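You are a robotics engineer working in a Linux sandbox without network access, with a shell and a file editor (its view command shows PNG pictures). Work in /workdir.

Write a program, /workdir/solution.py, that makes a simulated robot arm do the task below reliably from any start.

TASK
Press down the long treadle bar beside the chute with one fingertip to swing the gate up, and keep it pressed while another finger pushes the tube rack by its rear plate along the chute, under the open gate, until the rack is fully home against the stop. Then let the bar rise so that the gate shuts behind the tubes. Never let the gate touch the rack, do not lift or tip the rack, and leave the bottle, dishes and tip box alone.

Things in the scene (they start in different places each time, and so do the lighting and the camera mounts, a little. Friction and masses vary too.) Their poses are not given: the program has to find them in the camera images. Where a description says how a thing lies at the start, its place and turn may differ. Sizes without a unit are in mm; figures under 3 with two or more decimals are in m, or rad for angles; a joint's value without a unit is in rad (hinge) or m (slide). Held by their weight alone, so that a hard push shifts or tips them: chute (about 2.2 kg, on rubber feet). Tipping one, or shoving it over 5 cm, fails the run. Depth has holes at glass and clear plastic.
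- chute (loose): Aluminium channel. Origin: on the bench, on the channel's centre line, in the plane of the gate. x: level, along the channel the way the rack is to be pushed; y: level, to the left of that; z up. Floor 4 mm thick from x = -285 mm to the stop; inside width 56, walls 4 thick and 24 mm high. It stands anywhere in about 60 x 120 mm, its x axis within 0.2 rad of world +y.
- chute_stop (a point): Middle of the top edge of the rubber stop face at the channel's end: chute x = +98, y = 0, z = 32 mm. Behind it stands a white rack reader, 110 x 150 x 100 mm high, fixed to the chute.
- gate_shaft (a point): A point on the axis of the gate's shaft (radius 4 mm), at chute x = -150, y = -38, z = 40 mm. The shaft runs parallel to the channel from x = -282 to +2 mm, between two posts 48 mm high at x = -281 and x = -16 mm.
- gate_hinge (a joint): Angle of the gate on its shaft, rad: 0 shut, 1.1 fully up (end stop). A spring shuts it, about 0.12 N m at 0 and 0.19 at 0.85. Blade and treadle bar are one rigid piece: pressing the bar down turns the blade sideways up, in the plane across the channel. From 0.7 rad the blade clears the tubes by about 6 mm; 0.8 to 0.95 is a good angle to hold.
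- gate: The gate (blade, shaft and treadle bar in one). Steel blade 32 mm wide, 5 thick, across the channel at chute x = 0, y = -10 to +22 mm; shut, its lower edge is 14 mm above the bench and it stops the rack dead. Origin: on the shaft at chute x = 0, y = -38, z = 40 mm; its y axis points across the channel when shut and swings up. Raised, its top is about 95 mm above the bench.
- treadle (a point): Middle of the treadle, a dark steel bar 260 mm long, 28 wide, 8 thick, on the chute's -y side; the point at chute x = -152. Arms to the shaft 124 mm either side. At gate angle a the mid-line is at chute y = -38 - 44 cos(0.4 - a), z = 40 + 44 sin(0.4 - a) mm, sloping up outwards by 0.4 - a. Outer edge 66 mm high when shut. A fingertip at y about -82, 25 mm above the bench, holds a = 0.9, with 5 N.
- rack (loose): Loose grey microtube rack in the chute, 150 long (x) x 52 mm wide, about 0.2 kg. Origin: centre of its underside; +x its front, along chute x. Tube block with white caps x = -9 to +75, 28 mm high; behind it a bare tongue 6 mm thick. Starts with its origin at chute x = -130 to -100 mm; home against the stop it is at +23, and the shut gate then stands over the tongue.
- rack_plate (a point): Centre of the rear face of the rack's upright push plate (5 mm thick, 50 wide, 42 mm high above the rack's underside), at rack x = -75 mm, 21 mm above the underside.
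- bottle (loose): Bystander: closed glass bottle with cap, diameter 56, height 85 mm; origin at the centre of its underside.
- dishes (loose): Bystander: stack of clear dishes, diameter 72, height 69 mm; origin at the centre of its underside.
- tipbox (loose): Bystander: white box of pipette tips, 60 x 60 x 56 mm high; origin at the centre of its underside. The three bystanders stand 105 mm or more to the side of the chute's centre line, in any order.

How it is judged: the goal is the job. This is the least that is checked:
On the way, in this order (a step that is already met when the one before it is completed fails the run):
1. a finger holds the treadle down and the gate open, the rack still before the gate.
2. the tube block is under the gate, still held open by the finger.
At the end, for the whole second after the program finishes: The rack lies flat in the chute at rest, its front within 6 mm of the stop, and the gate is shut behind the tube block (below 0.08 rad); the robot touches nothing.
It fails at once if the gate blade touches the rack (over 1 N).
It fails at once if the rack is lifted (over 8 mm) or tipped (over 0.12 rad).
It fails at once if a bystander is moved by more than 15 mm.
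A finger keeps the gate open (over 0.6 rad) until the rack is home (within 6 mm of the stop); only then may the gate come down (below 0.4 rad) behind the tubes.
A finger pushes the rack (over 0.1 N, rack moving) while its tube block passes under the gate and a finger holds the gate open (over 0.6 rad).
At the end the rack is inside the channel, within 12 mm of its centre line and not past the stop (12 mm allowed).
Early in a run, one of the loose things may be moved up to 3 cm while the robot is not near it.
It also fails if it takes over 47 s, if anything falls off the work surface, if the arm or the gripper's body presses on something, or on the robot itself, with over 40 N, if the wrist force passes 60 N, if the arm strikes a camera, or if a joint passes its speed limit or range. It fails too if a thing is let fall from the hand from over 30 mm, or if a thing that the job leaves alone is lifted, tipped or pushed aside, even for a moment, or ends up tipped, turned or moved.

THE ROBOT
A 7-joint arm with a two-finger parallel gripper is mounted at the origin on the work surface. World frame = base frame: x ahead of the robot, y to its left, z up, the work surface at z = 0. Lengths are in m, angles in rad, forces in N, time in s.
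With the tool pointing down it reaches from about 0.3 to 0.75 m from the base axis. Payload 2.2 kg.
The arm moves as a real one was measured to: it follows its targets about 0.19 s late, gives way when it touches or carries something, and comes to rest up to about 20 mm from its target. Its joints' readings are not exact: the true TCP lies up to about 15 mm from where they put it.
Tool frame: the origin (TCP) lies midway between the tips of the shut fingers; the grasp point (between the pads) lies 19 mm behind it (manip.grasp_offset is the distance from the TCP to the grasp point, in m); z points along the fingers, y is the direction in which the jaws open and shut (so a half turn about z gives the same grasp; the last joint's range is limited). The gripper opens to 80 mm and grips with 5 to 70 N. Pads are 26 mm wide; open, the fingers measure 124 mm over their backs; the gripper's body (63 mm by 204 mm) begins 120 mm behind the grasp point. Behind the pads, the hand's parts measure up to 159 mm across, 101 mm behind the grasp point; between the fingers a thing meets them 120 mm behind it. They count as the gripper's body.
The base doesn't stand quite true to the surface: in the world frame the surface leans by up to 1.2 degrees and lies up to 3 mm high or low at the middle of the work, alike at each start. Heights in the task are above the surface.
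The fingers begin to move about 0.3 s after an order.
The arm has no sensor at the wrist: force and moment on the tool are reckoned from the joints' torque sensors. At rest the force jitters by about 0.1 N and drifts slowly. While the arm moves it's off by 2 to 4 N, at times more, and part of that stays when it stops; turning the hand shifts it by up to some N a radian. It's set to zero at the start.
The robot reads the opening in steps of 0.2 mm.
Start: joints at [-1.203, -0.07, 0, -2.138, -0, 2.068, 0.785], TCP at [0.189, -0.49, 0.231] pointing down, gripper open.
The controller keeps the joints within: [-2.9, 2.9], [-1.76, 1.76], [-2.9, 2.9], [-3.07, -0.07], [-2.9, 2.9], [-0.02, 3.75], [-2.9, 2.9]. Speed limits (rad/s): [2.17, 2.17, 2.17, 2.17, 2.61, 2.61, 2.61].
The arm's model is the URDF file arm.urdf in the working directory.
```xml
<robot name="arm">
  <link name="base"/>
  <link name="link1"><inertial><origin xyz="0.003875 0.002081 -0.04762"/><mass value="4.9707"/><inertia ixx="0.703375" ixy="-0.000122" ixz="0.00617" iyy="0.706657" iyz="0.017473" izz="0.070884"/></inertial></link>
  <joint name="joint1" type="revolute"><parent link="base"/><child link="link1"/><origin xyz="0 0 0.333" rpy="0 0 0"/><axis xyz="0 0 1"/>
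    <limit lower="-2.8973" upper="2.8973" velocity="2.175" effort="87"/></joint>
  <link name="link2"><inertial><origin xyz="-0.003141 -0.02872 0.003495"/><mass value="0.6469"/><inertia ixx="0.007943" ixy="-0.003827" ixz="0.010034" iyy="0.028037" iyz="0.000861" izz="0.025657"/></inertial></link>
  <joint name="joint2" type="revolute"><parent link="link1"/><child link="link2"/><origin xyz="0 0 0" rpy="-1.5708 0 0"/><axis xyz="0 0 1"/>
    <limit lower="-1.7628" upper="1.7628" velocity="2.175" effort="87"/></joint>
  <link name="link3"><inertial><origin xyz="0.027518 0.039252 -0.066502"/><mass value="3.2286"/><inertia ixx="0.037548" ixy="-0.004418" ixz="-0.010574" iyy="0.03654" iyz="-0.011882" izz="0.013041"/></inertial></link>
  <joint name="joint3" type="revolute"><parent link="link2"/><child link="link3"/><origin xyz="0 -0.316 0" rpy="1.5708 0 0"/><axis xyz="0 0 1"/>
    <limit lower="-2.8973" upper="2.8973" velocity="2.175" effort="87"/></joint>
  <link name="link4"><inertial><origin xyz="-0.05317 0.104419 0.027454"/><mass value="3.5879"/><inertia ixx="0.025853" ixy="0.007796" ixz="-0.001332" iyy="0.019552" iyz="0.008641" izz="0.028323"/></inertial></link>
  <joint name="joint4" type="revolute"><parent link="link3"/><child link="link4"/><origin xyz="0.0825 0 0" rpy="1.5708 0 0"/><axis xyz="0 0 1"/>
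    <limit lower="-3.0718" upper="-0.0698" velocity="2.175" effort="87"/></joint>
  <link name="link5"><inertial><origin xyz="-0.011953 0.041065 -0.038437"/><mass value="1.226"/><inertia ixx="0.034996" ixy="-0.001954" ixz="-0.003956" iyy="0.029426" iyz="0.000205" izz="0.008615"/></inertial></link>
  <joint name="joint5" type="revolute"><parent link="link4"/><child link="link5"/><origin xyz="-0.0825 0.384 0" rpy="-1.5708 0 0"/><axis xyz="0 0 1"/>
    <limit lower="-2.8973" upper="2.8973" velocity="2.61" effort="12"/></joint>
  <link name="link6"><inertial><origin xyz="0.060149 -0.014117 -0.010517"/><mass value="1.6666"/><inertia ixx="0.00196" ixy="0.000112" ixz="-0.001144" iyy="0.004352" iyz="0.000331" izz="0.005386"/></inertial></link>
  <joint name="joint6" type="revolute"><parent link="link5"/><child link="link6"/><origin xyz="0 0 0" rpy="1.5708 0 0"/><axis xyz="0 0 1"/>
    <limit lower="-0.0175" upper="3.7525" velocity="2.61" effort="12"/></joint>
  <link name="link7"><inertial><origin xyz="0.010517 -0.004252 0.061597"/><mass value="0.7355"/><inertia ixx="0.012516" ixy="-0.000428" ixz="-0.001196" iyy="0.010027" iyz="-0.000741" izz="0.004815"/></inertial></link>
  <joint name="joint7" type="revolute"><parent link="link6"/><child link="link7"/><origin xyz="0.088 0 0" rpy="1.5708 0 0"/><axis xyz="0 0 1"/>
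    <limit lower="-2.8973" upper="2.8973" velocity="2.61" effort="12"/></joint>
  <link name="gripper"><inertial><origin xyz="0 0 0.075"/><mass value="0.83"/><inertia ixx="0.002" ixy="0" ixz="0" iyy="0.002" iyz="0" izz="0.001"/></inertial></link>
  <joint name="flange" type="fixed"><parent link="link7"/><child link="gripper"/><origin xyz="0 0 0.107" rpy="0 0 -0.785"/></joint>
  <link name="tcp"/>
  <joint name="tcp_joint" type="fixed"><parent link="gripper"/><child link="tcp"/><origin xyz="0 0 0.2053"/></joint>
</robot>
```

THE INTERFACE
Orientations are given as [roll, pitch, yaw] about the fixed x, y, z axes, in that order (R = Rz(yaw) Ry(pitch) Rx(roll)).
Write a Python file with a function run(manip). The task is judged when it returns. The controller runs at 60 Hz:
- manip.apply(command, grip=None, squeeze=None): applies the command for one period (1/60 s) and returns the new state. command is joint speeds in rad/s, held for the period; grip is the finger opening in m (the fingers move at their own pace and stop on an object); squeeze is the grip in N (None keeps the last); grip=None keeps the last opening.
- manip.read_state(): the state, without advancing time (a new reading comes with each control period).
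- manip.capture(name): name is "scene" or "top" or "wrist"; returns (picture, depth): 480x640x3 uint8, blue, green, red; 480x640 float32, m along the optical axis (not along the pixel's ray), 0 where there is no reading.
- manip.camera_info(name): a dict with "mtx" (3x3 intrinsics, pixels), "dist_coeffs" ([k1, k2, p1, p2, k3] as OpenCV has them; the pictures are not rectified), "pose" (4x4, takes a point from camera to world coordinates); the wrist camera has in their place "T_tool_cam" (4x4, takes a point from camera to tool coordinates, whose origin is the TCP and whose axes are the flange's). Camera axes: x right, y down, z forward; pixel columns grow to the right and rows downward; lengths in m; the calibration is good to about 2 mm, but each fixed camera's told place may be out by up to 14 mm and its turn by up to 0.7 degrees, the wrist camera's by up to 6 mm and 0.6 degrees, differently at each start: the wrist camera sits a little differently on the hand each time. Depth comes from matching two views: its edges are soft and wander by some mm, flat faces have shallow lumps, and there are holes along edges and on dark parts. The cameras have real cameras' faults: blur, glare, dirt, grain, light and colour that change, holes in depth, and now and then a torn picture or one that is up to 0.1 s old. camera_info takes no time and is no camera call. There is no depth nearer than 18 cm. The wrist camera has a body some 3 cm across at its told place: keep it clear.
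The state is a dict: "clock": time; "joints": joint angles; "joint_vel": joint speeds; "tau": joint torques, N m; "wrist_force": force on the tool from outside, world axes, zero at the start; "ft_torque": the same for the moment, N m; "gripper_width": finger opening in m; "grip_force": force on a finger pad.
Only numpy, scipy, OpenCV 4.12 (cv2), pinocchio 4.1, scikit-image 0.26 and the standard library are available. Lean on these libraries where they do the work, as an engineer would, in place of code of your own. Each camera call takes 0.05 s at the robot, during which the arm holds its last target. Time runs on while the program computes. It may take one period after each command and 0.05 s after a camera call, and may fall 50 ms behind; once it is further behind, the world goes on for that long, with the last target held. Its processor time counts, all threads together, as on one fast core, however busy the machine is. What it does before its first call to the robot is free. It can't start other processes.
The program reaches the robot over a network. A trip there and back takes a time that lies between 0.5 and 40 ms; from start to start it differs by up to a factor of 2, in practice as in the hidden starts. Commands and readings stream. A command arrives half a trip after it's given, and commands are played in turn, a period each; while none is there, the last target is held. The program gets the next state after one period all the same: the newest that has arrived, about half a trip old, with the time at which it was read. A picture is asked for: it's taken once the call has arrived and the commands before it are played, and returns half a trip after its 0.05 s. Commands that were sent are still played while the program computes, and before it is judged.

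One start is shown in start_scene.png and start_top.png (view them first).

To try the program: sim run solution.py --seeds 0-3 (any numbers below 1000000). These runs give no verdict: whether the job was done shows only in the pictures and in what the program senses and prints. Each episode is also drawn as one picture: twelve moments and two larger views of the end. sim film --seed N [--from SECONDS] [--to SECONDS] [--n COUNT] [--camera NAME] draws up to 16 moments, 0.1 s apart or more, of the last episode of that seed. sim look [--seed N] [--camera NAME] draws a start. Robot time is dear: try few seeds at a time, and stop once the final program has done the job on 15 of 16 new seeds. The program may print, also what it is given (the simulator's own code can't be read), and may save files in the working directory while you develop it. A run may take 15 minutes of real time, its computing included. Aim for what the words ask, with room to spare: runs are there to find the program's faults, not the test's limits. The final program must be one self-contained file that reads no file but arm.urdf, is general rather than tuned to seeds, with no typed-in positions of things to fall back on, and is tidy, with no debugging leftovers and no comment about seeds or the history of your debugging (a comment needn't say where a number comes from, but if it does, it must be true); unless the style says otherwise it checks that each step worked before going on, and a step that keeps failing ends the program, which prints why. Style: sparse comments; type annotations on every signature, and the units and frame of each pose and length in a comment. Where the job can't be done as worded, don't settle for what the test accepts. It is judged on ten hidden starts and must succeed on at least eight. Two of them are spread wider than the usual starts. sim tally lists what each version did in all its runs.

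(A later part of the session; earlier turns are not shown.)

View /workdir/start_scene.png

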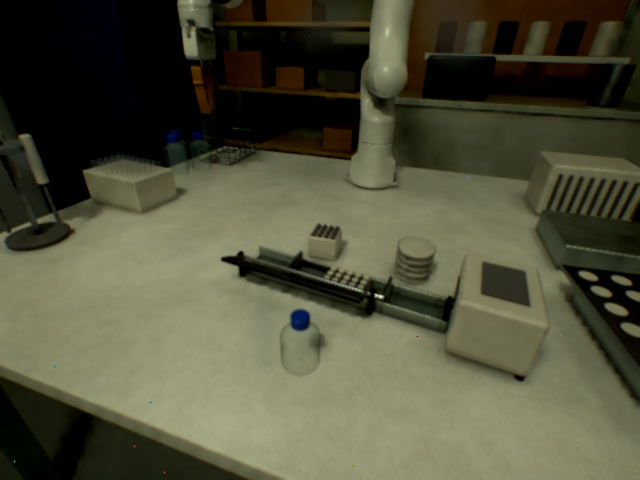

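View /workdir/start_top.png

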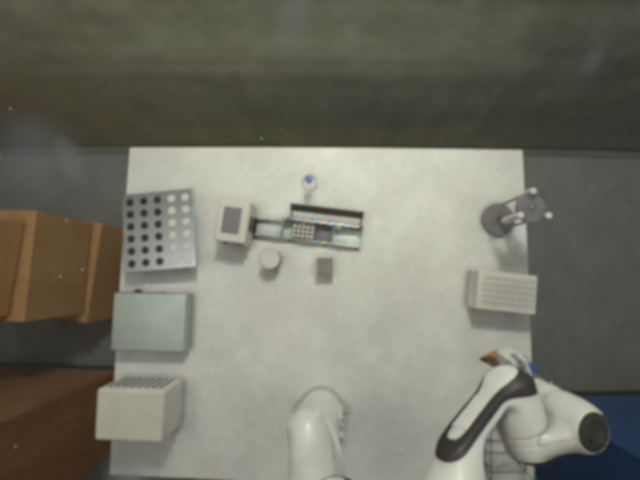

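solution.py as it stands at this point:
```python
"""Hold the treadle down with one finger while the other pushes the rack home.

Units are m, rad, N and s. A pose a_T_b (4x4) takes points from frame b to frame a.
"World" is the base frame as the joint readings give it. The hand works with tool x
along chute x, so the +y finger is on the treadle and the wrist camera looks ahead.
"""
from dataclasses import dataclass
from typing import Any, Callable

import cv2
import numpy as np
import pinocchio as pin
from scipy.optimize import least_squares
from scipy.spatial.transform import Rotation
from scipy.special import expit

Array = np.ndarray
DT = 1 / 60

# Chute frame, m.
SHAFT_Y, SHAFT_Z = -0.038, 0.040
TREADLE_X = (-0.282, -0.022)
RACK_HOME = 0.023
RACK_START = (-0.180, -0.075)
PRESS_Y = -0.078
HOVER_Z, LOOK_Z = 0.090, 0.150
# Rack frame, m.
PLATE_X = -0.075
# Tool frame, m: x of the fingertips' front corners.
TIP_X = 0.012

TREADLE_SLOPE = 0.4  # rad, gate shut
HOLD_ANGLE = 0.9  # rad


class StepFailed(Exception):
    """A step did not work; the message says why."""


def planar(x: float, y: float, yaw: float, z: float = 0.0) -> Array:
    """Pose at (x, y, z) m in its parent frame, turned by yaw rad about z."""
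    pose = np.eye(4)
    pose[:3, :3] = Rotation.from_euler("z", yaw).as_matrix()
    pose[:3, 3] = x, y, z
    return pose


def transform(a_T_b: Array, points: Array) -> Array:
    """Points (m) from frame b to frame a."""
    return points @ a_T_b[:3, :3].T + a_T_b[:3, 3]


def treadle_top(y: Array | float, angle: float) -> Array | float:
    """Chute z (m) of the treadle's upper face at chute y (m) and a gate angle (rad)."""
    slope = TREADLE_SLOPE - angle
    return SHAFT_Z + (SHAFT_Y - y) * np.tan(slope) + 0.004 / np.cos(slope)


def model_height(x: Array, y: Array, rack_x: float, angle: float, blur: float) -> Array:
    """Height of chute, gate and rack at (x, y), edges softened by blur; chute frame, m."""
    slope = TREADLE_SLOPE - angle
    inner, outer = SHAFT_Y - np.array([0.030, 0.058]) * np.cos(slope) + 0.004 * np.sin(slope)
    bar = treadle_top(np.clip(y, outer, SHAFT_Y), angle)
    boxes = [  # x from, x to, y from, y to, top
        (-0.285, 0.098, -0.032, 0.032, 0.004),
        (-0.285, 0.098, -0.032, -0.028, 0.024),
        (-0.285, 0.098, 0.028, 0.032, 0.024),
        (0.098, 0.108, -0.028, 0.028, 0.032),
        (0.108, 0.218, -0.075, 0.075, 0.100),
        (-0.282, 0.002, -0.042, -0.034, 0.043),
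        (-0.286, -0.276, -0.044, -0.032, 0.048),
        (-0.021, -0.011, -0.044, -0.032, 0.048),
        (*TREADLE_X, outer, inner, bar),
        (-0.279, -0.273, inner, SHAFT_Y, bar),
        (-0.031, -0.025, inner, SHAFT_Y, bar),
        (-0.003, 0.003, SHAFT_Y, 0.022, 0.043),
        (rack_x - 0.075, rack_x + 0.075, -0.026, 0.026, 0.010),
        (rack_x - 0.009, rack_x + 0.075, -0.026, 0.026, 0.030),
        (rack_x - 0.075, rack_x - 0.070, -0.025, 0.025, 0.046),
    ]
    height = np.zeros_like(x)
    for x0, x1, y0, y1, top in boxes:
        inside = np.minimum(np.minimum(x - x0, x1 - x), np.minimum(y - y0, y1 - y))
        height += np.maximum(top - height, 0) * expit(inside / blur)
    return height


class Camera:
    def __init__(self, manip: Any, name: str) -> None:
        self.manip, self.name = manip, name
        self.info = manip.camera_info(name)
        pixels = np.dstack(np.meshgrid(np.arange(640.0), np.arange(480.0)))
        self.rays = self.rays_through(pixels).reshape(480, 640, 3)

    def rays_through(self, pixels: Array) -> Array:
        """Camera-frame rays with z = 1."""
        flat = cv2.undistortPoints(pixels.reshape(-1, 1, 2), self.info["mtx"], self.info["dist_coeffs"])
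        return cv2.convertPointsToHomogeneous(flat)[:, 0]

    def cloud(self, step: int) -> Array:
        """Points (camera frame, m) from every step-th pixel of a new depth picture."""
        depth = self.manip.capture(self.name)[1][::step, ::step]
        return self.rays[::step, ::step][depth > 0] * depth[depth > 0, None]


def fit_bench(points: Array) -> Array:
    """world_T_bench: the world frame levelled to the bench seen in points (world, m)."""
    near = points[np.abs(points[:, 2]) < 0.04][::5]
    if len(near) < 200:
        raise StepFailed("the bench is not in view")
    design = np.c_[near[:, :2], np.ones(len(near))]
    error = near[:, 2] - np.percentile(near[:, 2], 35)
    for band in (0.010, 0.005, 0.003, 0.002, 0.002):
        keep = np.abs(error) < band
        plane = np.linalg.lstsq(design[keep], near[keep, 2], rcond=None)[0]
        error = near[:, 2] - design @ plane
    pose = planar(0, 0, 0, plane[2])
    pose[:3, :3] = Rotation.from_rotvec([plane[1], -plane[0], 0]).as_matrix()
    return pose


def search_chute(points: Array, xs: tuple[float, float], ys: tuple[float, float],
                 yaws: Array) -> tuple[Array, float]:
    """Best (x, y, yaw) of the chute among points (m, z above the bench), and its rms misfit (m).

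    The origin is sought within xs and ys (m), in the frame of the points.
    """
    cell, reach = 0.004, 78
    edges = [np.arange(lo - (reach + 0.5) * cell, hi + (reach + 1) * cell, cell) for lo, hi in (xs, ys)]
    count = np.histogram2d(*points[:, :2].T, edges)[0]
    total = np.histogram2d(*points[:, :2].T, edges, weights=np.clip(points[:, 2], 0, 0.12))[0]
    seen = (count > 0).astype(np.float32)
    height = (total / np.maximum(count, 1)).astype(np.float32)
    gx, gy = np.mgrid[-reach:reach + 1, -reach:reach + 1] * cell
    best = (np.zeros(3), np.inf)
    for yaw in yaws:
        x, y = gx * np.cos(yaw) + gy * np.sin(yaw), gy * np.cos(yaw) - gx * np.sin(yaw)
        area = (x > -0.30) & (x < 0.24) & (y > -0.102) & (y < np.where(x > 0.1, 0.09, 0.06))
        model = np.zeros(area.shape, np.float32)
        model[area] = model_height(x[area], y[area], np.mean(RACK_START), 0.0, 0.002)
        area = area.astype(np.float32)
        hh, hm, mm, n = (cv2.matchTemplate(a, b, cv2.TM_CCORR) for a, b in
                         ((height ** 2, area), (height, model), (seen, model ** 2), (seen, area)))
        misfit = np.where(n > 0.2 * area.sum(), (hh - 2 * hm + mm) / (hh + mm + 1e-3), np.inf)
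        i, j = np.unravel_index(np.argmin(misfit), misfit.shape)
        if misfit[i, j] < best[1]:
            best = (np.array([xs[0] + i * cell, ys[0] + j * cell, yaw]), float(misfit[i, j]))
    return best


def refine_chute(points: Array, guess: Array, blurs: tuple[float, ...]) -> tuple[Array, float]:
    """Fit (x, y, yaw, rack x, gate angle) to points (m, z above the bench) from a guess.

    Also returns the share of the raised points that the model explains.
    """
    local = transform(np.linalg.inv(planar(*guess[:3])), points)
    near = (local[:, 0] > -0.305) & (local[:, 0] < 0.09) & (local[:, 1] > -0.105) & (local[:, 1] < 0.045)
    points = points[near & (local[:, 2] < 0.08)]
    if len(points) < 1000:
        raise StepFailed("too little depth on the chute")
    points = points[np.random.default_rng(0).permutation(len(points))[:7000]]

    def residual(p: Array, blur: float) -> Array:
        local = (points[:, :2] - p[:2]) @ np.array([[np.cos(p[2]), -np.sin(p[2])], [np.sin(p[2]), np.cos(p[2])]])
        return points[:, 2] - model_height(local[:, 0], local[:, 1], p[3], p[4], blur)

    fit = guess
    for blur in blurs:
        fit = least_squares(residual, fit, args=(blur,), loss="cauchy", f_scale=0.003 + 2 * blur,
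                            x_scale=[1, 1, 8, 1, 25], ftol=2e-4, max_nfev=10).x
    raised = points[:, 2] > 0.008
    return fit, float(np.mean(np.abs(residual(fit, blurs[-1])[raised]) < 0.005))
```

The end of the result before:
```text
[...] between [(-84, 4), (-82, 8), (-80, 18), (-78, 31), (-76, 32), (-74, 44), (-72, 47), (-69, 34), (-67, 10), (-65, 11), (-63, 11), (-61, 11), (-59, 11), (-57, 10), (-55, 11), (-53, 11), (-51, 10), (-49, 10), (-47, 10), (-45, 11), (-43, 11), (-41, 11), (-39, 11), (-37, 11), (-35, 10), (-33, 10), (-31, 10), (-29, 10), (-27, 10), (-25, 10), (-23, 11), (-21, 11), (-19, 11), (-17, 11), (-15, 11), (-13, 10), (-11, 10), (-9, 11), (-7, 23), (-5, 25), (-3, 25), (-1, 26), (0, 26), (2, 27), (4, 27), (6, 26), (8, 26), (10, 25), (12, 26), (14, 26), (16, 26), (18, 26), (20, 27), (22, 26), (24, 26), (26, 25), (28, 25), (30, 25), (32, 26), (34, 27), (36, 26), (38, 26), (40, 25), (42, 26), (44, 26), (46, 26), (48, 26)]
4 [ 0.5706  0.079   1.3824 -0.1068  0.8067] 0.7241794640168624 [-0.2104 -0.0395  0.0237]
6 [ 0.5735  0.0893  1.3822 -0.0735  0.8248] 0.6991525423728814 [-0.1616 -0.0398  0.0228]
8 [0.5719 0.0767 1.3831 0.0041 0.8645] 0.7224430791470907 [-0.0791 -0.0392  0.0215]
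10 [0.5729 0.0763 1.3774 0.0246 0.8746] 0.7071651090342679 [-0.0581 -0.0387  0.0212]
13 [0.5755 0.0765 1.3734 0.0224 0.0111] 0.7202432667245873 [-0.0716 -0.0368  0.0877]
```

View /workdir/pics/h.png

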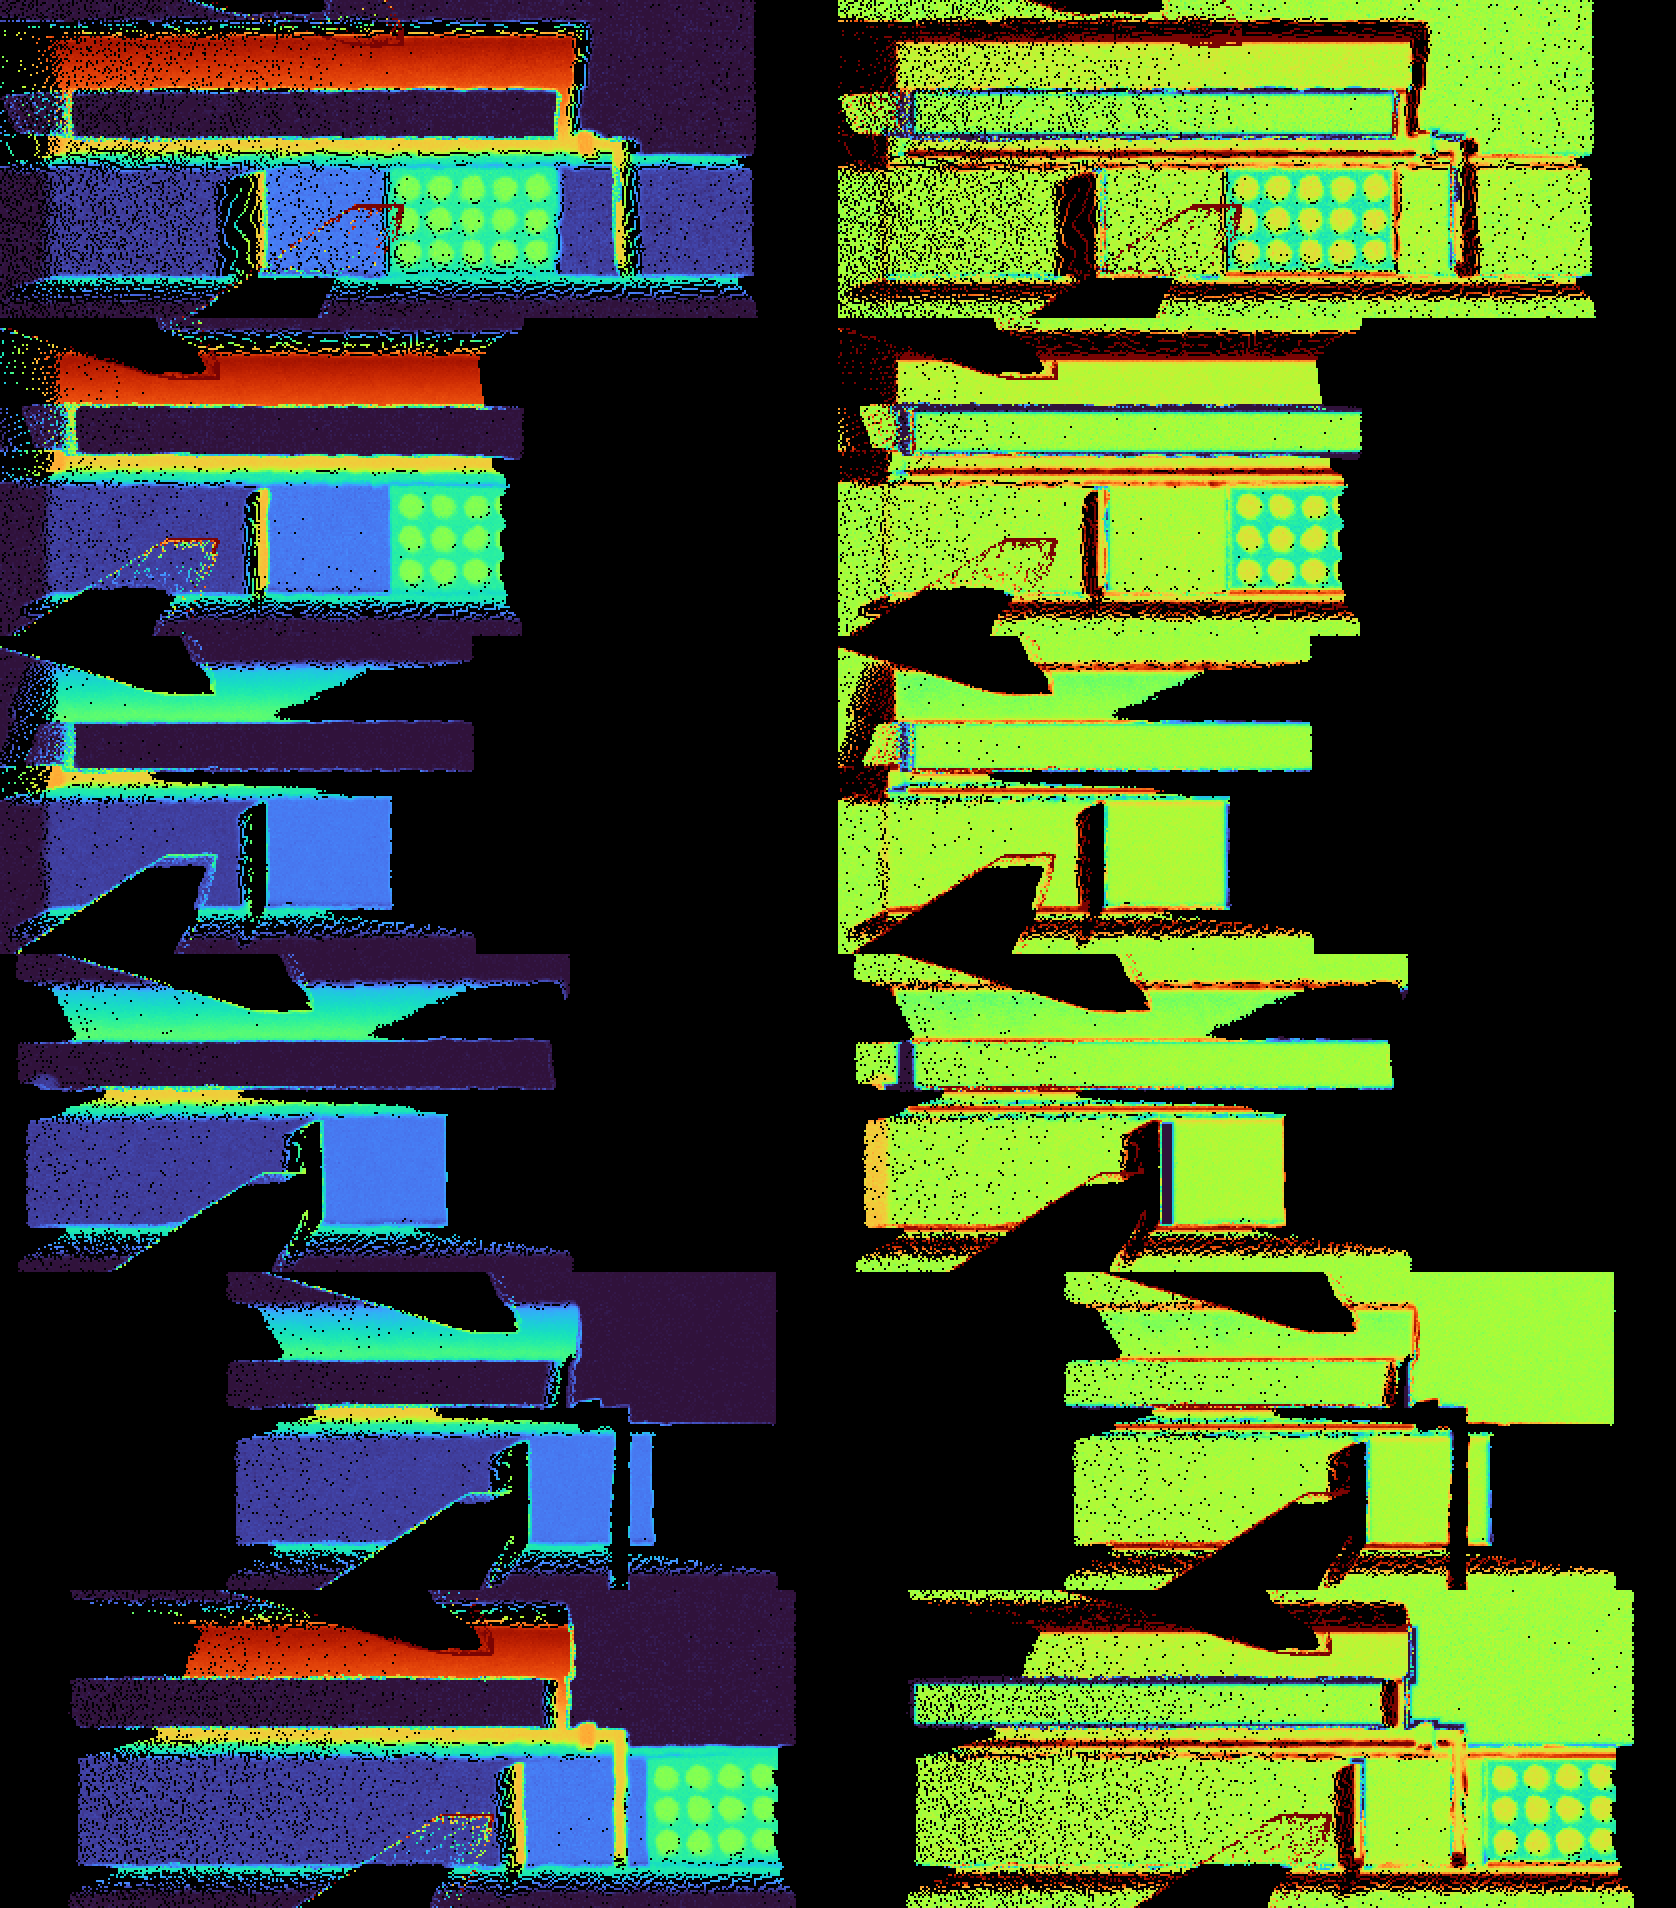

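```bash
cd /workdir; cat > solution.py <<'EOF'
"""Hold the treadle down with one finger while the other pushes the rack home.

Units are m, rad, N and s. A pose a_T_b (4x4) takes points from frame b to frame a.
"World" is the base frame as the joint readings give it. The "hand" frame is the tool
frame turned half a turn about x, so that its z points up. It is kept parallel to the
chute frame: one finger is over the treadle, the other over the channel, and the wrist
camera looks ahead at the rack and gate.
"""
from typing import Any, Callable

import cv2
import numpy as np
import pinocchio as pin
from scipy.optimize import least_squares
from scipy.spatial.transform import Rotation
from scipy.special import expit

Array = np.ndarray
Span = tuple[float, float]

DT = 1 / 60  # s
TRIES = 4
HAND_T_TOOL = np.diag([1.0, -1.0, -1.0, 1.0])

# Chute frame, m.
SHAFT_Y, SHAFT_Z = -0.038, 0.040
RACK_HOME_X = 0.023
PRESS_Y = -0.078  # fingertip on the treadle
REARMOST_X = -0.272  # hand, with the fingertip still on the treadle
LOOK_X, LOOK_Z, HOVER_Z = -0.130, 0.150, 0.088  # hand

PLATE_X = -0.075  # m, rack frame: rear face of the push plate
TIP_X = 0.012  # m, hand frame: front corners of the fingertips

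TREADLE_SLOPE = 0.4  # rad, with the gate shut
HOLD_ANGLE = 0.88  # rad
HOLD_RANGE = (0.82, 0.95)  # rad
SHUT_ANGLE = 0.08  # rad

# Pad force readings, N.
PAD_TOUCH, PAD_LIMIT, PAD_RISE_AT_STOP = 0.5, 6.0, 1.0

# Parameters of the model fit: the chute's planar pose, the rack's chute x, the gate's angle.
X, Y, YAW, RACK, ANGLE = range(5)


class StepFailed(Exception):
    """A step did not work; the message says why."""


def planar(x: float, y: float, yaw: float, z: float = 0.0) -> Array:
    """Pose at (x, y, z) m in its parent frame, turned by yaw rad about z."""
    return pin.SE3(pin.rpy.rpyToMatrix(0.0, 0.0, yaw), np.array([x, y, z], float)).homogeneous


def transform(a_T_b: Array, points: Array) -> Array:
    """Points (m) from frame b to frame a."""
    return points @ a_T_b[:3, :3].T + a_T_b[:3, 3]


def treadle_top(y: Array | float, angle: float) -> Array | float:
    """Chute z (m) of the treadle's upper face at chute y (m) and a gate angle (rad)."""
    slope = TREADLE_SLOPE - angle
    return SHAFT_Z + (SHAFT_Y - y) * np.tan(slope) + 0.004 / np.cos(slope)


def model_height(x: Array, y: Array, rack_x: float, angle: float, blur: float) -> Array:
    """Height of chute, gate and rack at (x, y), edges softened by blur; chute frame, m."""
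    slope = TREADLE_SLOPE - angle
    inner, outer = SHAFT_Y - np.array([0.030, 0.058]) * np.cos(slope) + 0.004 * np.sin(slope)
    bar = treadle_top(np.clip(y, outer, SHAFT_Y), angle)
    boxes = [  # x from, x to, y from, y to, top
        (-0.285, 0.098, -0.032, 0.032, 0.004),  # floor
        (-0.285, 0.098, -0.032, -0.028, 0.024),  # walls
        (-0.285, 0.098, 0.028, 0.032, 0.024),
        (0.098, 0.108, -0.028, 0.028, 0.032),  # stop
        (0.108, 0.218, -0.075, 0.075, 0.100),  # reader
        (-0.282, 0.002, -0.042, -0.034, 0.043),  # shaft
        (-0.286, -0.276, -0.044, -0.032, 0.048),  # posts
        (-0.021, -0.011, -0.044, -0.032, 0.048),
        (-0.282, -0.022, outer, inner, bar),  # treadle and its arms
        (-0.279, -0.273, inner, SHAFT_Y, bar),
        (-0.031, -0.025, inner, SHAFT_Y, bar),
        (rack_x - 0.075, rack_x + 0.075, -0.026, 0.026, 0.010),  # tongue, tube block, plate
        (rack_x - 0.009, rack_x + 0.075, -0.026, 0.026, 0.029),
        (rack_x - 0.075, rack_x - 0.070, -0.025, 0.025, 0.046),
    ]
    if angle < 0.3:  # a raised blade is too near the wrist camera to have depth
        boxes.append((-0.003, 0.003, SHAFT_Y, 0.022, 0.044))
    height = np.zeros_like(x)
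    for x0, x1, y0, y1, top in boxes:
        inside = np.minimum(np.minimum(x - x0, x1 - x), np.minimum(y - y0, y1 - y))
        height += np.maximum(top - height, 0) * expit(inside / blur)
    return height


def level(points: Array) -> tuple[Array, Array]:
    """Fit the bench in points (m, z roughly up from it).

    Returns the levelled frame's pose in the points' frame, and the points in the levelled frame.
    """
    near = points[np.abs(points[:, 2]) < 0.045][::5]
    if len(near) < 500:
        raise StepFailed("the bench is not in view")
    design = np.c_[near[:, :2], np.ones(len(near))]
    error = near[:, 2] - np.percentile(near[:, 2], 35)
    for band in (0.010, 0.005, 0.003, 0.002, 0.002):
        keep = np.abs(error) < band
        plane = np.linalg.lstsq(design[keep], near[keep, 2], rcond=None)[0]
        error = near[:, 2] - design @ plane
    pose = planar(0, 0, 0, plane[2])
    pose[:3, :3] = Rotation.from_rotvec([plane[1], -plane[0], 0]).as_matrix()
    return pose, transform(np.linalg.inv(pose), points)


def search_chute(points: Array, xs: Span, ys: Span, yaws: Array) -> tuple[Array, float]:
    """Match the chute's height map to levelled points (m), with its origin within xs and ys (m).

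    Returns its (x, y, yaw) in the points' frame and a misfit from 0 (perfect) to 1.
    """
    cell, reach = 0.004, 80  # m, cells
    edges = [np.arange(lo - (reach + 0.5) * cell, hi + (reach + 1) * cell, cell) for lo, hi in (xs, ys)]
    count = np.histogram2d(*points[:, :2].T, edges)[0]
    total = np.histogram2d(*points[:, :2].T, edges, weights=np.clip(points[:, 2], 0, 0.12))[0]
    seen = (count > 0).astype(np.float32)
    height = (total / np.maximum(count, 1)).astype(np.float32)
    gx, gy = np.mgrid[-reach:reach + 1, -reach:reach + 1] * cell
    best = (np.zeros(3), 1.0)
    for yaw in yaws:
        x, y = gx * np.cos(yaw) + gy * np.sin(yaw), gy * np.cos(yaw) - gx * np.sin(yaw)
        area = (x > -0.31) & (x < 0.24) & (y > -0.102) & (y < np.where(x > 0.1, 0.09, 0.06))
        area &= (np.abs(y) > 0.028) | (x > 0.1)  # the rack may be anywhere in the channel
        model = np.zeros(area.shape, np.float32)
        model[area] = model_height(x[area], y[area], RACK_HOME_X, 0.0, 0.002)
        area = area.astype(np.float32)
        pairs = (height ** 2, area), (height, model), (seen, model ** 2), (seen, area)
        hh, hm, mm, overlap = (cv2.matchTemplate(a, b, cv2.TM_CCORR) for a, b in pairs)
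        misfit = np.where(overlap > 0.15 * area.sum(), 1 - 2 * hm / (hh + mm + 1e-3), 1.0)
        i, j = np.unravel_index(np.argmin(misfit), misfit.shape)
        if misfit[i, j] < best[1]:
            best = (np.array([xs[0] + i * cell, ys[0] + j * cell, yaw]), float(misfit[i, j]))
    return best


def search_rack(points: Array) -> float:
    """Chute x (m) of the rack, from points in the chute frame (m)."""
    x, y, z = points[(np.abs(points[:, 1]) < 0.015) & (points[:, 2] < 0.055)][::8].T
    places = np.arange(-0.21, RACK_HOME_X + 0.008, 0.004)
    costs = [np.minimum(np.abs(z - model_height(x, y, place, 0.0, 0.001)), 0.01).sum() for place in places]
    return float(places[np.argmin(costs)])


def refine(points: Array, guess: Array, free: list[int]) -> tuple[Array, float]:
    """Fit the free model parameters to levelled points (m).

    Returns all the parameters and the share of the raised points that the model explains.
    """
    x, y, z = transform(np.linalg.inv(planar(*guess[:3])), points).T
    points = points[(x > -0.305) & (x < 0.09) & (y > -0.105) & (y < 0.045) & (z < 0.072)]
    points = np.random.default_rng(0).permutation(points)[:8000]
    raised = points[:, 2] > 0.008
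    fit = guess.copy()
    if raised.sum() < 500:
        return fit, 0.0

    def residual(values: Array, blur: float) -> Array:
        fit[free] = values
        x, y, z = transform(np.linalg.inv(planar(*fit[:3])), points).T
        return z - model_height(x, y, fit[RACK], fit[ANGLE], blur)

    scale = np.array([1.0, 1.0, 8.0, 1.0, 25.0])[free]
    for blur in (0.003, 0.001):
        fit[free] = least_squares(residual, fit[free], args=(blur,), loss="cauchy", f_scale=0.003 + 2 * blur,
                                  x_scale=scale, ftol=1e-4, max_nfev=15).x
    return fit, float(np.mean(np.abs(residual(fit[free], 0.001)[raised]) < 0.005))


def find_fingertip(picture: Array, expected: Array, inward: int) -> Array | None:
    """Pixels (column, row) of a fingertip's front corner and of a point on its inner edge.

    expected is roughly the corner's pixel; inward is +1 if the other finger lies to the right.
    """
    half = 40
    u, v = np.round(expected).astype(int)
    patch = picture[v - half:v + half + 1, u - half:u + half + 1]
    blue, _, red = cv2.split(cv2.medianBlur(np.ascontiguousarray(patch[:, ::inward]), 3).astype(np.float32))
    tint = cv2.GaussianBlur((red - blue) / (red + blue + 40), (0, 0), 0.8)
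    ground, finger = np.median(tint[:, -20:]), np.percentile(tint[half:, :half], 75)
    _, labels, stats, _ = cv2.connectedComponentsWithStats((tint > ground + 0.35 * (finger - ground)).astype(np.uint8))
    if finger - ground < 0.05 or len(stats) < 2:
        return None
    mask = labels == 1 + np.argmax(stats[1:, cv2.CC_STAT_AREA])
    top = int(np.argmax(mask.sum(axis=1) >= 2))
    rows = mask[top + 6:top + 21]
    if top == 0 or len(rows) < 15 or rows[:, -1].any():
        return None
    edge = np.mean(half + 0.5 - np.argmax(rows[:, ::-1], axis=1))
    return np.array([[u + inward * edge, v - half + row] for row in (top - 0.5, top + 13)])


class Camera:
    def __init__(self, manip: Any, name: str) -> None:
        self.manip, self.name = manip, name
        self.info = manip.camera_info(name)
        self.rays = self.rays_through(np.dstack(np.meshgrid(np.arange(640.0), np.arange(480.0)))).reshape(480, 640, 3)

    def rays_through(self, pixels: Array) -> Array:
        """Camera-frame rays with z = 1."""
        flat = cv2.undistortPoints(pixels.reshape(-1, 1, 2), self.info["mtx"], self.info["dist_coeffs"])
        return cv2.convertPointsToHomogeneous(flat)[:, 0]

    def cloud(self, step: int) -> Array:
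        """Points (camera frame, m) from every step-th pixel of a new depth picture."""
        depth = self.manip.capture(self.name)[1][::step, ::step]
        return self.rays[::step, ::step][depth > 0] * depth[depth > 0, None]


class Arm:
    """Follows hand poses (world) with a joint loop that makes up for lag, friction and load."""

    LEAD, KP, KD, KI = 0.13, 1.5, 0.1, 10.0  # s, 1, s, 1/s
    MOVING = [0, 1, 3, 4, 5, 6]  # joint 3 is held, which settles the redundancy

    def __init__(self, manip: Any) -> None:
        self.manip = manip
        self.model = pin.buildModelFromUrdf("arm.urdf")
        self.data = self.model.createData()
        self.tcp = self.model.getFrameId("tcp")
        self.state = manip.read_state()
        self.reference = np.array(self.state["joints"])
        self.target = self.reference.copy()
        self.integral = np.zeros(7)
        self.goal = self.forward(self.reference)

    @property
    def pad_force(self) -> float:
        return self.state["grip_force"]

    def forward(self, joints: Array) -> Array:
        """world_T_hand at the given joint angles."""
        pin.framesForwardKinematics(self.model, self.data, joints)
        return self.data.oMf[self.tcp].homogeneous @ HAND_T_TOOL

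    def pose(self) -> Array:
        """world_T_hand now."""
        self.state = self.manip.read_state()
        return self.forward(np.array(self.state["joints"]))

    def step(self, goal: Array) -> None:
        """Follow goal (world_T_hand) for one period."""
        self.goal = goal
        now = self.forward(self.reference)
        shift = np.r_[goal[:3, 3] - now[:3, 3], pin.log3(goal[:3, :3] @ now[:3, :3].T)]
        jacobian = pin.computeFrameJacobian(self.model, self.data, self.reference, self.tcp, pin.LOCAL_WORLD_ALIGNED)
        speed = np.zeros(7)
        speed[self.MOVING] = np.linalg.solve(jacobian[:, self.MOVING], shift) / DT
        error = self.reference - self.state["joints"]
        self.reference = self.reference + speed * DT
        self.integral = np.clip(self.integral + self.KI * error * DT, -0.15, 0.15)
        target = (self.reference + self.LEAD * speed + self.KP * error
                  + self.KD * (speed - self.state["joint_vel"]) + self.integral)
        command = np.clip((target - self.target) / DT, -1.6, 1.6)
        self.target += command * DT
        self.state = self.manip.apply(command)

    def move(self, goal: Array, duration: float, settle: float = 0.35,
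             halt: Callable[[], bool] = lambda: False) -> bool:
        """Move straight to goal (world_T_hand) and settle there; False if halt() cut it short."""
        start, end = (np.r_[p[:3, 3], pin.rpy.matrixToRpy(p[:3, :3])] for p in (self.goal, goal))
        for time in np.arange(DT, duration + settle, DT):
            if halt():
                return False
            way = start + (end - start) * (1 - np.cos(np.pi * min(time / duration, 1))) / 2
            self.step(pin.SE3(pin.rpy.rpyToMatrix(way[3:]), way[:3]).homogeneous)
        return True


class Job:
    def __init__(self, manip: Any) -> None:
        self.manip = manip
        self.top, self.wrist = Camera(manip, "top"), Camera(manip, "wrist")
        self.arm = Arm(manip)
        self.hand_T_cam = HAND_T_TOOL @ self.wrist.info["T_tool_cam"]
        self.half_opening = self.arm.state["gripper_width"] / 2  # m
        self.world_T_chute = np.eye(4)
        self.rack_x = 0.0  # m, chute frame
        self.angle = 0.0  # rad, of the gate
        self.press_z = treadle_top(PRESS_Y, HOLD_ANGLE)  # m, chute frame: hand height that holds the gate

    def hand(self) -> Array:
        """The hand's position (chute frame, m)."""
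        return (np.linalg.inv(self.world_T_chute) @ self.arm.pose())[:3, 3]

    def station(self, x: float, z: float) -> Array:
        """world_T_hand at chute x and z (m), with one fingertip over the treadle."""
        return self.world_T_chute @ planar(x, PRESS_Y + self.half_opening, 0, z)

    def overloaded(self) -> bool:
        return self.arm.pad_force > PAD_LIMIT

    def look(self, free: list[int], search: bool = False) -> None:
        """Update the free parameters from the wrist camera; search allows for things having moved."""
        for _ in range(TRIES):
            cloud = self.wrist.cloud(2)
            chute_T_cam = np.linalg.inv(self.world_T_chute) @ self.arm.pose() @ self.hand_T_cam
            chute_T_level, points = level(transform(chute_T_cam, cloud))
            guess = np.array([0.0, 0.0, 0.0, self.rack_x, self.angle])
            if search:
                guess[:3], _ = search_chute(points, (-0.072, 0.072), (-0.072, 0.072), np.linspace(-0.18, 0.18, 13))
                guess[RACK] = search_rack(transform(np.linalg.inv(planar(*guess[:3])), points))
            fit, explained = refine(points, guess, free)
            DEBUG(self, guess, fit, explained, chute_T_level)
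            if explained > 0.5:
                self.world_T_chute = self.world_T_chute @ chute_T_level @ planar(*fit[:3])
                self.rack_x, self.angle = fit[RACK], fit[ANGLE]
                return
        raise StepFailed(f"the wrist view does not match the chute ({explained:.0%} of it explained)")

    def find_chute(self) -> None:
        """Find the chute anywhere in reach with the top camera, and bring the hand over it."""
        for _ in range(TRIES):
            points = transform(self.top.info["pose"], self.top.cloud(1))
            world_T_level, points = level(points[np.hypot(points[:, 0], points[:, 1]) < 0.95])
            place, misfit = search_chute(points, (0.3, 0.8), (-0.35, 0.35), np.pi / 2 + np.linspace(-0.55, 0.55, 23))
            print("top", place, misfit)
            if misfit < 0.15:
                self.world_T_chute = world_T_level @ planar(*place)
                self.arm.move(self.station(LOOK_X, LOOK_Z), 3.4)
                return
        raise StepFailed(f"the top camera shows no chute (misfit {misfit:.2f})")

    def calibrate_camera(self) -> None:
        """Correct the wrist camera's place on the hand from where it sees the fingertips."""
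        told = self.hand_T_cam[:3, 3].copy()
        corners = np.array([[TIP_X, self.half_opening, 0], [TIP_X, -self.half_opening, 0]])  # hand frame, m
        expected = cv2.projectPoints(transform(np.linalg.inv(self.hand_T_cam), corners), np.zeros(3), np.zeros(3),
                                     self.wrist.info["mtx"], self.wrist.info["dist_coeffs"])[0][:, 0]
        places = []  # hand frame, m
        for _ in range(2 * TRIES):
            picture = self.manip.capture("wrist")[0]
            tips = [find_fingertip(picture, pixel, inward) for pixel, inward in zip(expected, (1, -1))]
            if any(tip is None for tip in tips):
                continue
            rays = self.wrist.rays_through(np.array(tips)) @ self.hand_T_cam[:3, :3].T
            slopes = rays[:, :2] / -rays[:, 2:]
            corner, edge = slopes[0::2, 0], slopes[1::2, 1]
            height = 2 * self.half_opening / (edge[0] - edge[1])
            place = np.array([TIP_X - height * corner.mean(), -height * edge.mean(), height])
            print("cam", (place - told) * 1000)
            if np.linalg.norm(place - told) < 0.014:
                places.append(place)
            if len(places) == 3:
                break
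        if not places:
            raise StepFailed("the wrist camera does not show the fingertips where they should be")
        self.hand_T_cam[:3, 3] = np.median(places, axis=0)

    def start_x(self) -> float:
        """Chute x (m) of the hand for coming down clear behind the push plate."""
        touching = self.rack_x + PLATE_X - TIP_X
        if touching < REARMOST_X + 0.005:
            raise StepFailed("no room for a finger behind the rack")
        return max(touching - 0.016, REARMOST_X)

    def line_up(self) -> None:
        """Hover over the starting place until a new look agrees with where the hand is."""
        self.angle = 0.0
        self.look([X, Y, YAW, RACK], search=True)
        for _ in range(TRIES):
            goal = self.station(self.start_x(), HOVER_Z)
            self.arm.move(goal, 0.7 + 9 * np.linalg.norm(goal[:3, 3] - self.arm.goal[:3, 3]))
            self.look([X, Y, YAW, RACK], search=True)
            miss = np.linalg.norm(self.station(self.start_x(), HOVER_Z)[:3, 3] - self.arm.pose()[:3, 3])
            if miss < 0.005:
                return
        raise StepFailed(f"the hand does not settle over the treadle ({miss * 1000:.0f} mm off)")

    def hold_gate(self) -> None:
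        """Measure the gate's angle, and trim the hand's height until the finger holds it well open."""
        for _ in range(TRIES):
            self.rack_x = max(self.rack_x, self.hand()[0] + TIP_X - PLATE_X)
            self.look([Y, YAW, ANGLE])
            x, y, z = self.hand()
            if self.arm.pad_force < PAD_TOUCH:
                raise StepFailed("the finger is not on the treadle")
            tip_offset = np.clip(z - treadle_top(y - self.half_opening, self.angle), -0.008, 0.008)
            self.press_z = treadle_top(PRESS_Y, HOLD_ANGLE) + tip_offset
            if HOLD_RANGE[0] < self.angle < HOLD_RANGE[1]:
                return
            self.arm.move(self.station(x, self.press_z), 0.6, halt=self.overloaded)
        raise StepFailed(f"the gate stays at {self.angle:.2f} rad")

    def open_gate(self) -> None:
        """Come down with one finger on the treadle and the other behind the plate."""
        for _ in range(2):
            self.line_up()
            x = self.start_x()
            if self.arm.move(self.station(x, self.press_z), 2.4, halt=self.overloaded) and self.arm.pad_force > PAD_TOUCH:
                self.angle = HOLD_ANGLE
                self.hold_gate()
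                return
            self.arm.move(self.station(x, HOVER_Z), 1.5)
        raise StepFailed("the finger misses the treadle or is blocked on the way down")

    def push_rack(self) -> None:
        """Push the rack to just short of the stop, checking the gate after each leg."""
        start, end = self.hand()[0], RACK_HOME_X + PLATE_X - TIP_X - 0.010  # m, chute frame
        for x in np.linspace(start, end, int(np.ceil((end - start) / 0.06)) + 1)[1:]:
            for _ in range(2):
                arrived = self.arm.move(self.station(x, self.press_z), 2.0, 0.25,
                                        halt=lambda: not PAD_TOUCH < self.arm.pad_force < PAD_LIMIT)
                self.hold_gate()
                if arrived:
                    break
            else:
                raise StepFailed(f"the rack jams {(RACK_HOME_X - self.rack_x) * 1000:.0f} mm short of the stop")

    def seat_rack(self) -> None:
        """Creep on until the stop is felt, and confirm by sight that this is at the rack's home."""
        for _ in range(TRIES):
            threshold = min(self.arm.pad_force + PAD_RISE_AT_STOP, PAD_LIMIT)
            beyond = self.station(RACK_HOME_X + PLATE_X - TIP_X + 0.010, self.press_z)
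            felt = not self.arm.move(beyond, 3.0, halt=lambda: self.arm.pad_force > threshold)
            self.rack_x = RACK_HOME_X
            print("felt", felt, self.hand(), threshold)
            self.look([X, Y, YAW, RACK, ANGLE])
            gap = RACK_HOME_X - (self.hand()[0] + TIP_X - PLATE_X)  # m
            print("gap", gap)
            if felt and gap < 0.005:
                return
        raise StepFailed(f"the rack does not seat on the stop (gap {gap * 1000:.0f} mm)")

    def shut_gate(self) -> None:
        """Back off the plate, let the treadle rise, and check the result from above."""
        x = self.hand()[0] - 0.008  # m, chute frame
        self.arm.move(self.station(x, self.press_z), 0.8, 0.2)
        self.arm.move(self.station(x, HOVER_Z + 0.02), 2.8)
        for _ in range(TRIES):
            self.angle = 0.0
            self.look([X, Y, YAW, RACK, ANGLE])
            gap = RACK_HOME_X - self.rack_x  # m
            result = f"gate at {self.angle:.2f} rad, rack {gap * 1000:.1f} mm from the stop"
            if self.angle < SHUT_ANGLE and abs(gap) < 0.006 and self.arm.pad_force < PAD_TOUCH:
                print(f"Done: {result}.")
                return
        raise StepFailed(f"after letting go, {result}")


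def run(manip: Any) -> None:
    job = Job(manip)
    for step in (job.find_chute, job.calibrate_camera, job.open_gate, job.push_rack, job.seat_rack, job.shut_gate):
        try:
            step()
        except StepFailed as reason:
            # The arm stays put: letting go could drop the gate on the tubes.
            print(f"Stopped in {step.__name__}: {reason}.")
            return
EOF
cat > dev/dbg.py <<'EOF'

np.set_printoptions(precision=4,suppress=True,linewidth=200)
def DEBUG(j,guess,fit,ex,L):
    C=j.world_T_chute@L@planar(*fit[:3]); H=np.linalg.inv(C)@j.arm.pose(); NOTE['C']=C
    NOTE.setdefault('looks',[]).append((j.arm.state['clock'],C,guess,fit,j.hand_T_cam.copy()))
    print(f"{j.arm.state['clock']:.1f}",'g',guess[:4],'f',fit,f'{ex:.2f}','hand',(H[:3,3]*1000).round(1),f'pad {j.arm.pad_force:.2f}')
EOF
cat solution.py dev/dbg.py dev/rec.py > dev/try1.py; sim run dev/try1.py --seeds 1-3
```

```text
seed 1: ran (25.47 s, 1.47 s of it while the program computed)
  peaks (forces smoothed over 0.04 s; joint_speed as a share of its limit): {'wrist_N': 6.62, 'joint_speed': 0.31}
  printed:
    top [0.468  0.082  1.7708] 0.016656100749969482
    cam [ 3.7011 -5.1722  4.0952]
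    cam [ 3.6773 -5.1462  4.0167]
    cam [ 3.6773 -5.1462  4.0167]
    4.5 g [-0.032 -0.008 -0.03  -0.122] f [-0.0298 -0.0046 -0.0219 -0.122   0.    ] 0.71 hand [-105.   -36.8  135. ] pad 0.00
    7.0 g [-0.004  0.     0.    -0.118] f [ 0.0005 -0.0002 -0.0062 -0.1209  0.    ] 0.75 hand [-224.9  -39.8   89.3] pad 0.00
    9.9 g [ 0.      0.      0.     -0.1209] f [ 0.      0.0058  0.0203 -0.1209  0.741 ] 0.68 hand [-224.8  -39.    23.5] pad 2.12
    10.9 g [ 0.      0.      0.     -0.1209] f [ 0.     -0.0013 -0.0097 -0.1209  0.9175] 0.73 hand [-225.   -37.6   16.2] pad 2.12
    13.3 g [ 0.      0.      0.     -0.0876] f [ 0.     -0.0003  0.0038 -0.0876  0.8985] 0.69 hand [-174.7  -36.8   17.4] pad 2.47
    15.7 g [ 0.      0.      0.     -0.0371] f [ 0.     -0.0009  0.0009 -0.0371  0.9103] 0.70 hand [-124.1  -36.6   17.2] pad 2.56
    18.0 g [0.     0.     0.     0.0133] f [ 0.     -0.0011  0.0011  0.0133  0.916 ] 0.70 hand [-73.7 -36.5  17.3] pad 2.41
    felt True [-0.0627 -0.0372  0.0179] 3.411398699041456
    19.8 g [0.    0.    0.    0.023] f [-0.0017 -0.0002  0.0036  0.0258  0.9048] 0.66 hand [-61.2 -36.8  17.8] pad 3.25
    gap -0.0027878285202629152
    24.1 g [0.     0.     0.     0.0258] f [ 0.0015 -0.003  -0.0152  0.0223  0.0111] 0.72 hand [-70.3 -35.9 108.7] pad 0.00
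    Done: gate at 0.01 rad, rack 0.7 mm from the stop.
    saved 2
seed 2: ran (25.42 s, 1.38 s of it while the program computed)
  peaks (forces smoothed over 0.04 s; joint_speed as a share of its limit): {'wrist_N': 7.67, 'joint_speed': 0.28}
  printed:
    top [0.596  0.026  1.4208] 0.01571601629257202
    cam [ 4.716  -0.1468  3.0885]
    cam [ 4.6916 -0.1566  3.0098]
    cam [ 4.6916 -0.1566  3.0098]
    4.5 g [-0.016  0.008 -0.03  -0.114] f [-0.0166  0.0093 -0.0247 -0.1131  0.    ] 0.70 hand [-116.9  -52.3  156.9] pad 0.00
    6.9 g [-0.004  0.     0.    -0.106] f [ 0.0018  0.0002 -0.0001 -0.1129  0.    ] 0.75 hand [-217.2  -37.9   89.6] pad 0.00
    9.8 g [ 0.      0.      0.     -0.1129] f [ 0.      0.0045  0.0114 -0.1129  0.7724] 0.70 hand [-216.3  -39.4   23.9] pad 1.99
    10.8 g [ 0.      0.      0.     -0.1129] f [ 0.      0.0004  0.001  -0.1129  0.9   ] 0.72 hand [-216.6  -37.8   18.7] pad 2.05
    13.2 g [ 0.      0.      0.     -0.0819] f [ 0.     -0.0012 -0.0038 -0.0819  0.9021] 0.72 hand [-168.7  -37.2   19. ] pad 2.41
    15.5 g [ 0.      0.      0.     -0.0337] f [ 0.      0.0001  0.0039 -0.0337  0.9022] 0.72 hand [-120.9  -37.4   19.1] pad 2.17
    17.9 g [0.     0.     0.     0.0138] f [ 0.     -0.0013 -0.0027  0.0138  0.9119] 0.68 hand [-73.1 -36.3  19.6] pad 2.11
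    felt True [-0.0632 -0.0374  0.0197] 3.1079054387925567
    19.8 g [0.    0.    0.    0.023] f [-0.0021  0.0002 -0.0018  0.0257  0.8901] 0.67 hand [-60.9 -37.8  19.6] pad 3.81
    gap -0.003102323763381605
    24.1 g [0.     0.     0.     0.0257] f [ 0.001  -0.0036 -0.008   0.0225  0.0092] 0.74 hand [-69.7 -34.7 108.3] pad 0.00
    Done: gate at 0.01 rad, rack 0.5 mm from the stop.
    saved 4
seed 3: ran (25.34 s, 1.45 s of it while the program computed)
  peaks (forces smoothed over 0.04 s; joint_speed as a share of its limit): {'wrist_N': 6.85, 'joint_speed': 0.3}
  printed:
    top [0.464  0.142  1.6208] 0.0171053409576416
    cam [ 1.1316 -0.4154  1.5479]
    cam [ 1.2675 -0.358   2.0117]
    cam [ 1.2221 -0.3771  1.8569]
    4.5 g [ 0.004  0.    -0.03  -0.13 ] f [ 0.0015  0.0013 -0.0222 -0.1274  0.    ] 0.69 hand [-133.6  -43.8  148.7] pad 0.00
    6.9 g [-0.004  0.     0.    -0.122] f [ 0.0018 -0.0001 -0.0043 -0.1277  0.    ] 0.76 hand [-231.6  -38.7   89.4] pad 0.00
    9.8 g [ 0.      0.      0.     -0.1277] f [ 0.      0.0042  0.013  -0.1277  0.74  ] 0.70 hand [-231.   -38.9   23.7] pad 2.10
    10.8 g [ 0.      0.      0.     -0.1277] f [ 0.     -0.0004 -0.0062 -0.1277  0.9189] 0.77 hand [-231.   -38.    16.3] pad 2.08
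    13.2 g [ 0.      0.      0.     -0.0908] f [ 0.      0.0002  0.0077 -0.0908  0.9081] 0.70 hand [-178.1  -36.5   17.6] pad 2.41
    15.6 g [ 0.      0.      0.     -0.0387] f [ 0.     -0.001  -0.0009 -0.0387  0.914 ] 0.73 hand [-125.6  -36.6   17.6] pad 2.44
    17.9 g [0.     0.     0.     0.0136] f [ 0.     -0.0007 -0.0022  0.0136  0.9032] 0.71 hand [-73.3 -37.5  17.6] pad 2.25
    felt True [-0.0631 -0.0374  0.0187] 3.2520117487874813
    19.7 g [0.    0.    0.    0.023] f [-0.0013  0.0002  0.0078  0.0255  0.895 ] 0.68 hand [-62.  -37.1  18.5] pad 3.64
    gap -0.0019529892703928978
    24.0 g [0.     0.     0.     0.0255] f [ 0.0007 -0.0033 -0.0166  0.0223  0.0196] 0.73 hand [-70.3 -35.6 108.1] pad 0.00
    Done: gate at 0.02 rad, rack 0.7 mm from the stop.
    saved 3
seed 1 drawn, picture: /workdir/pics/film_5_1.png
seed 2 drawn, picture: /workdir/pics/film_5_2.png
seed 3 drawn, picture: /workdir/pics/film_5_3.png
3 run
```

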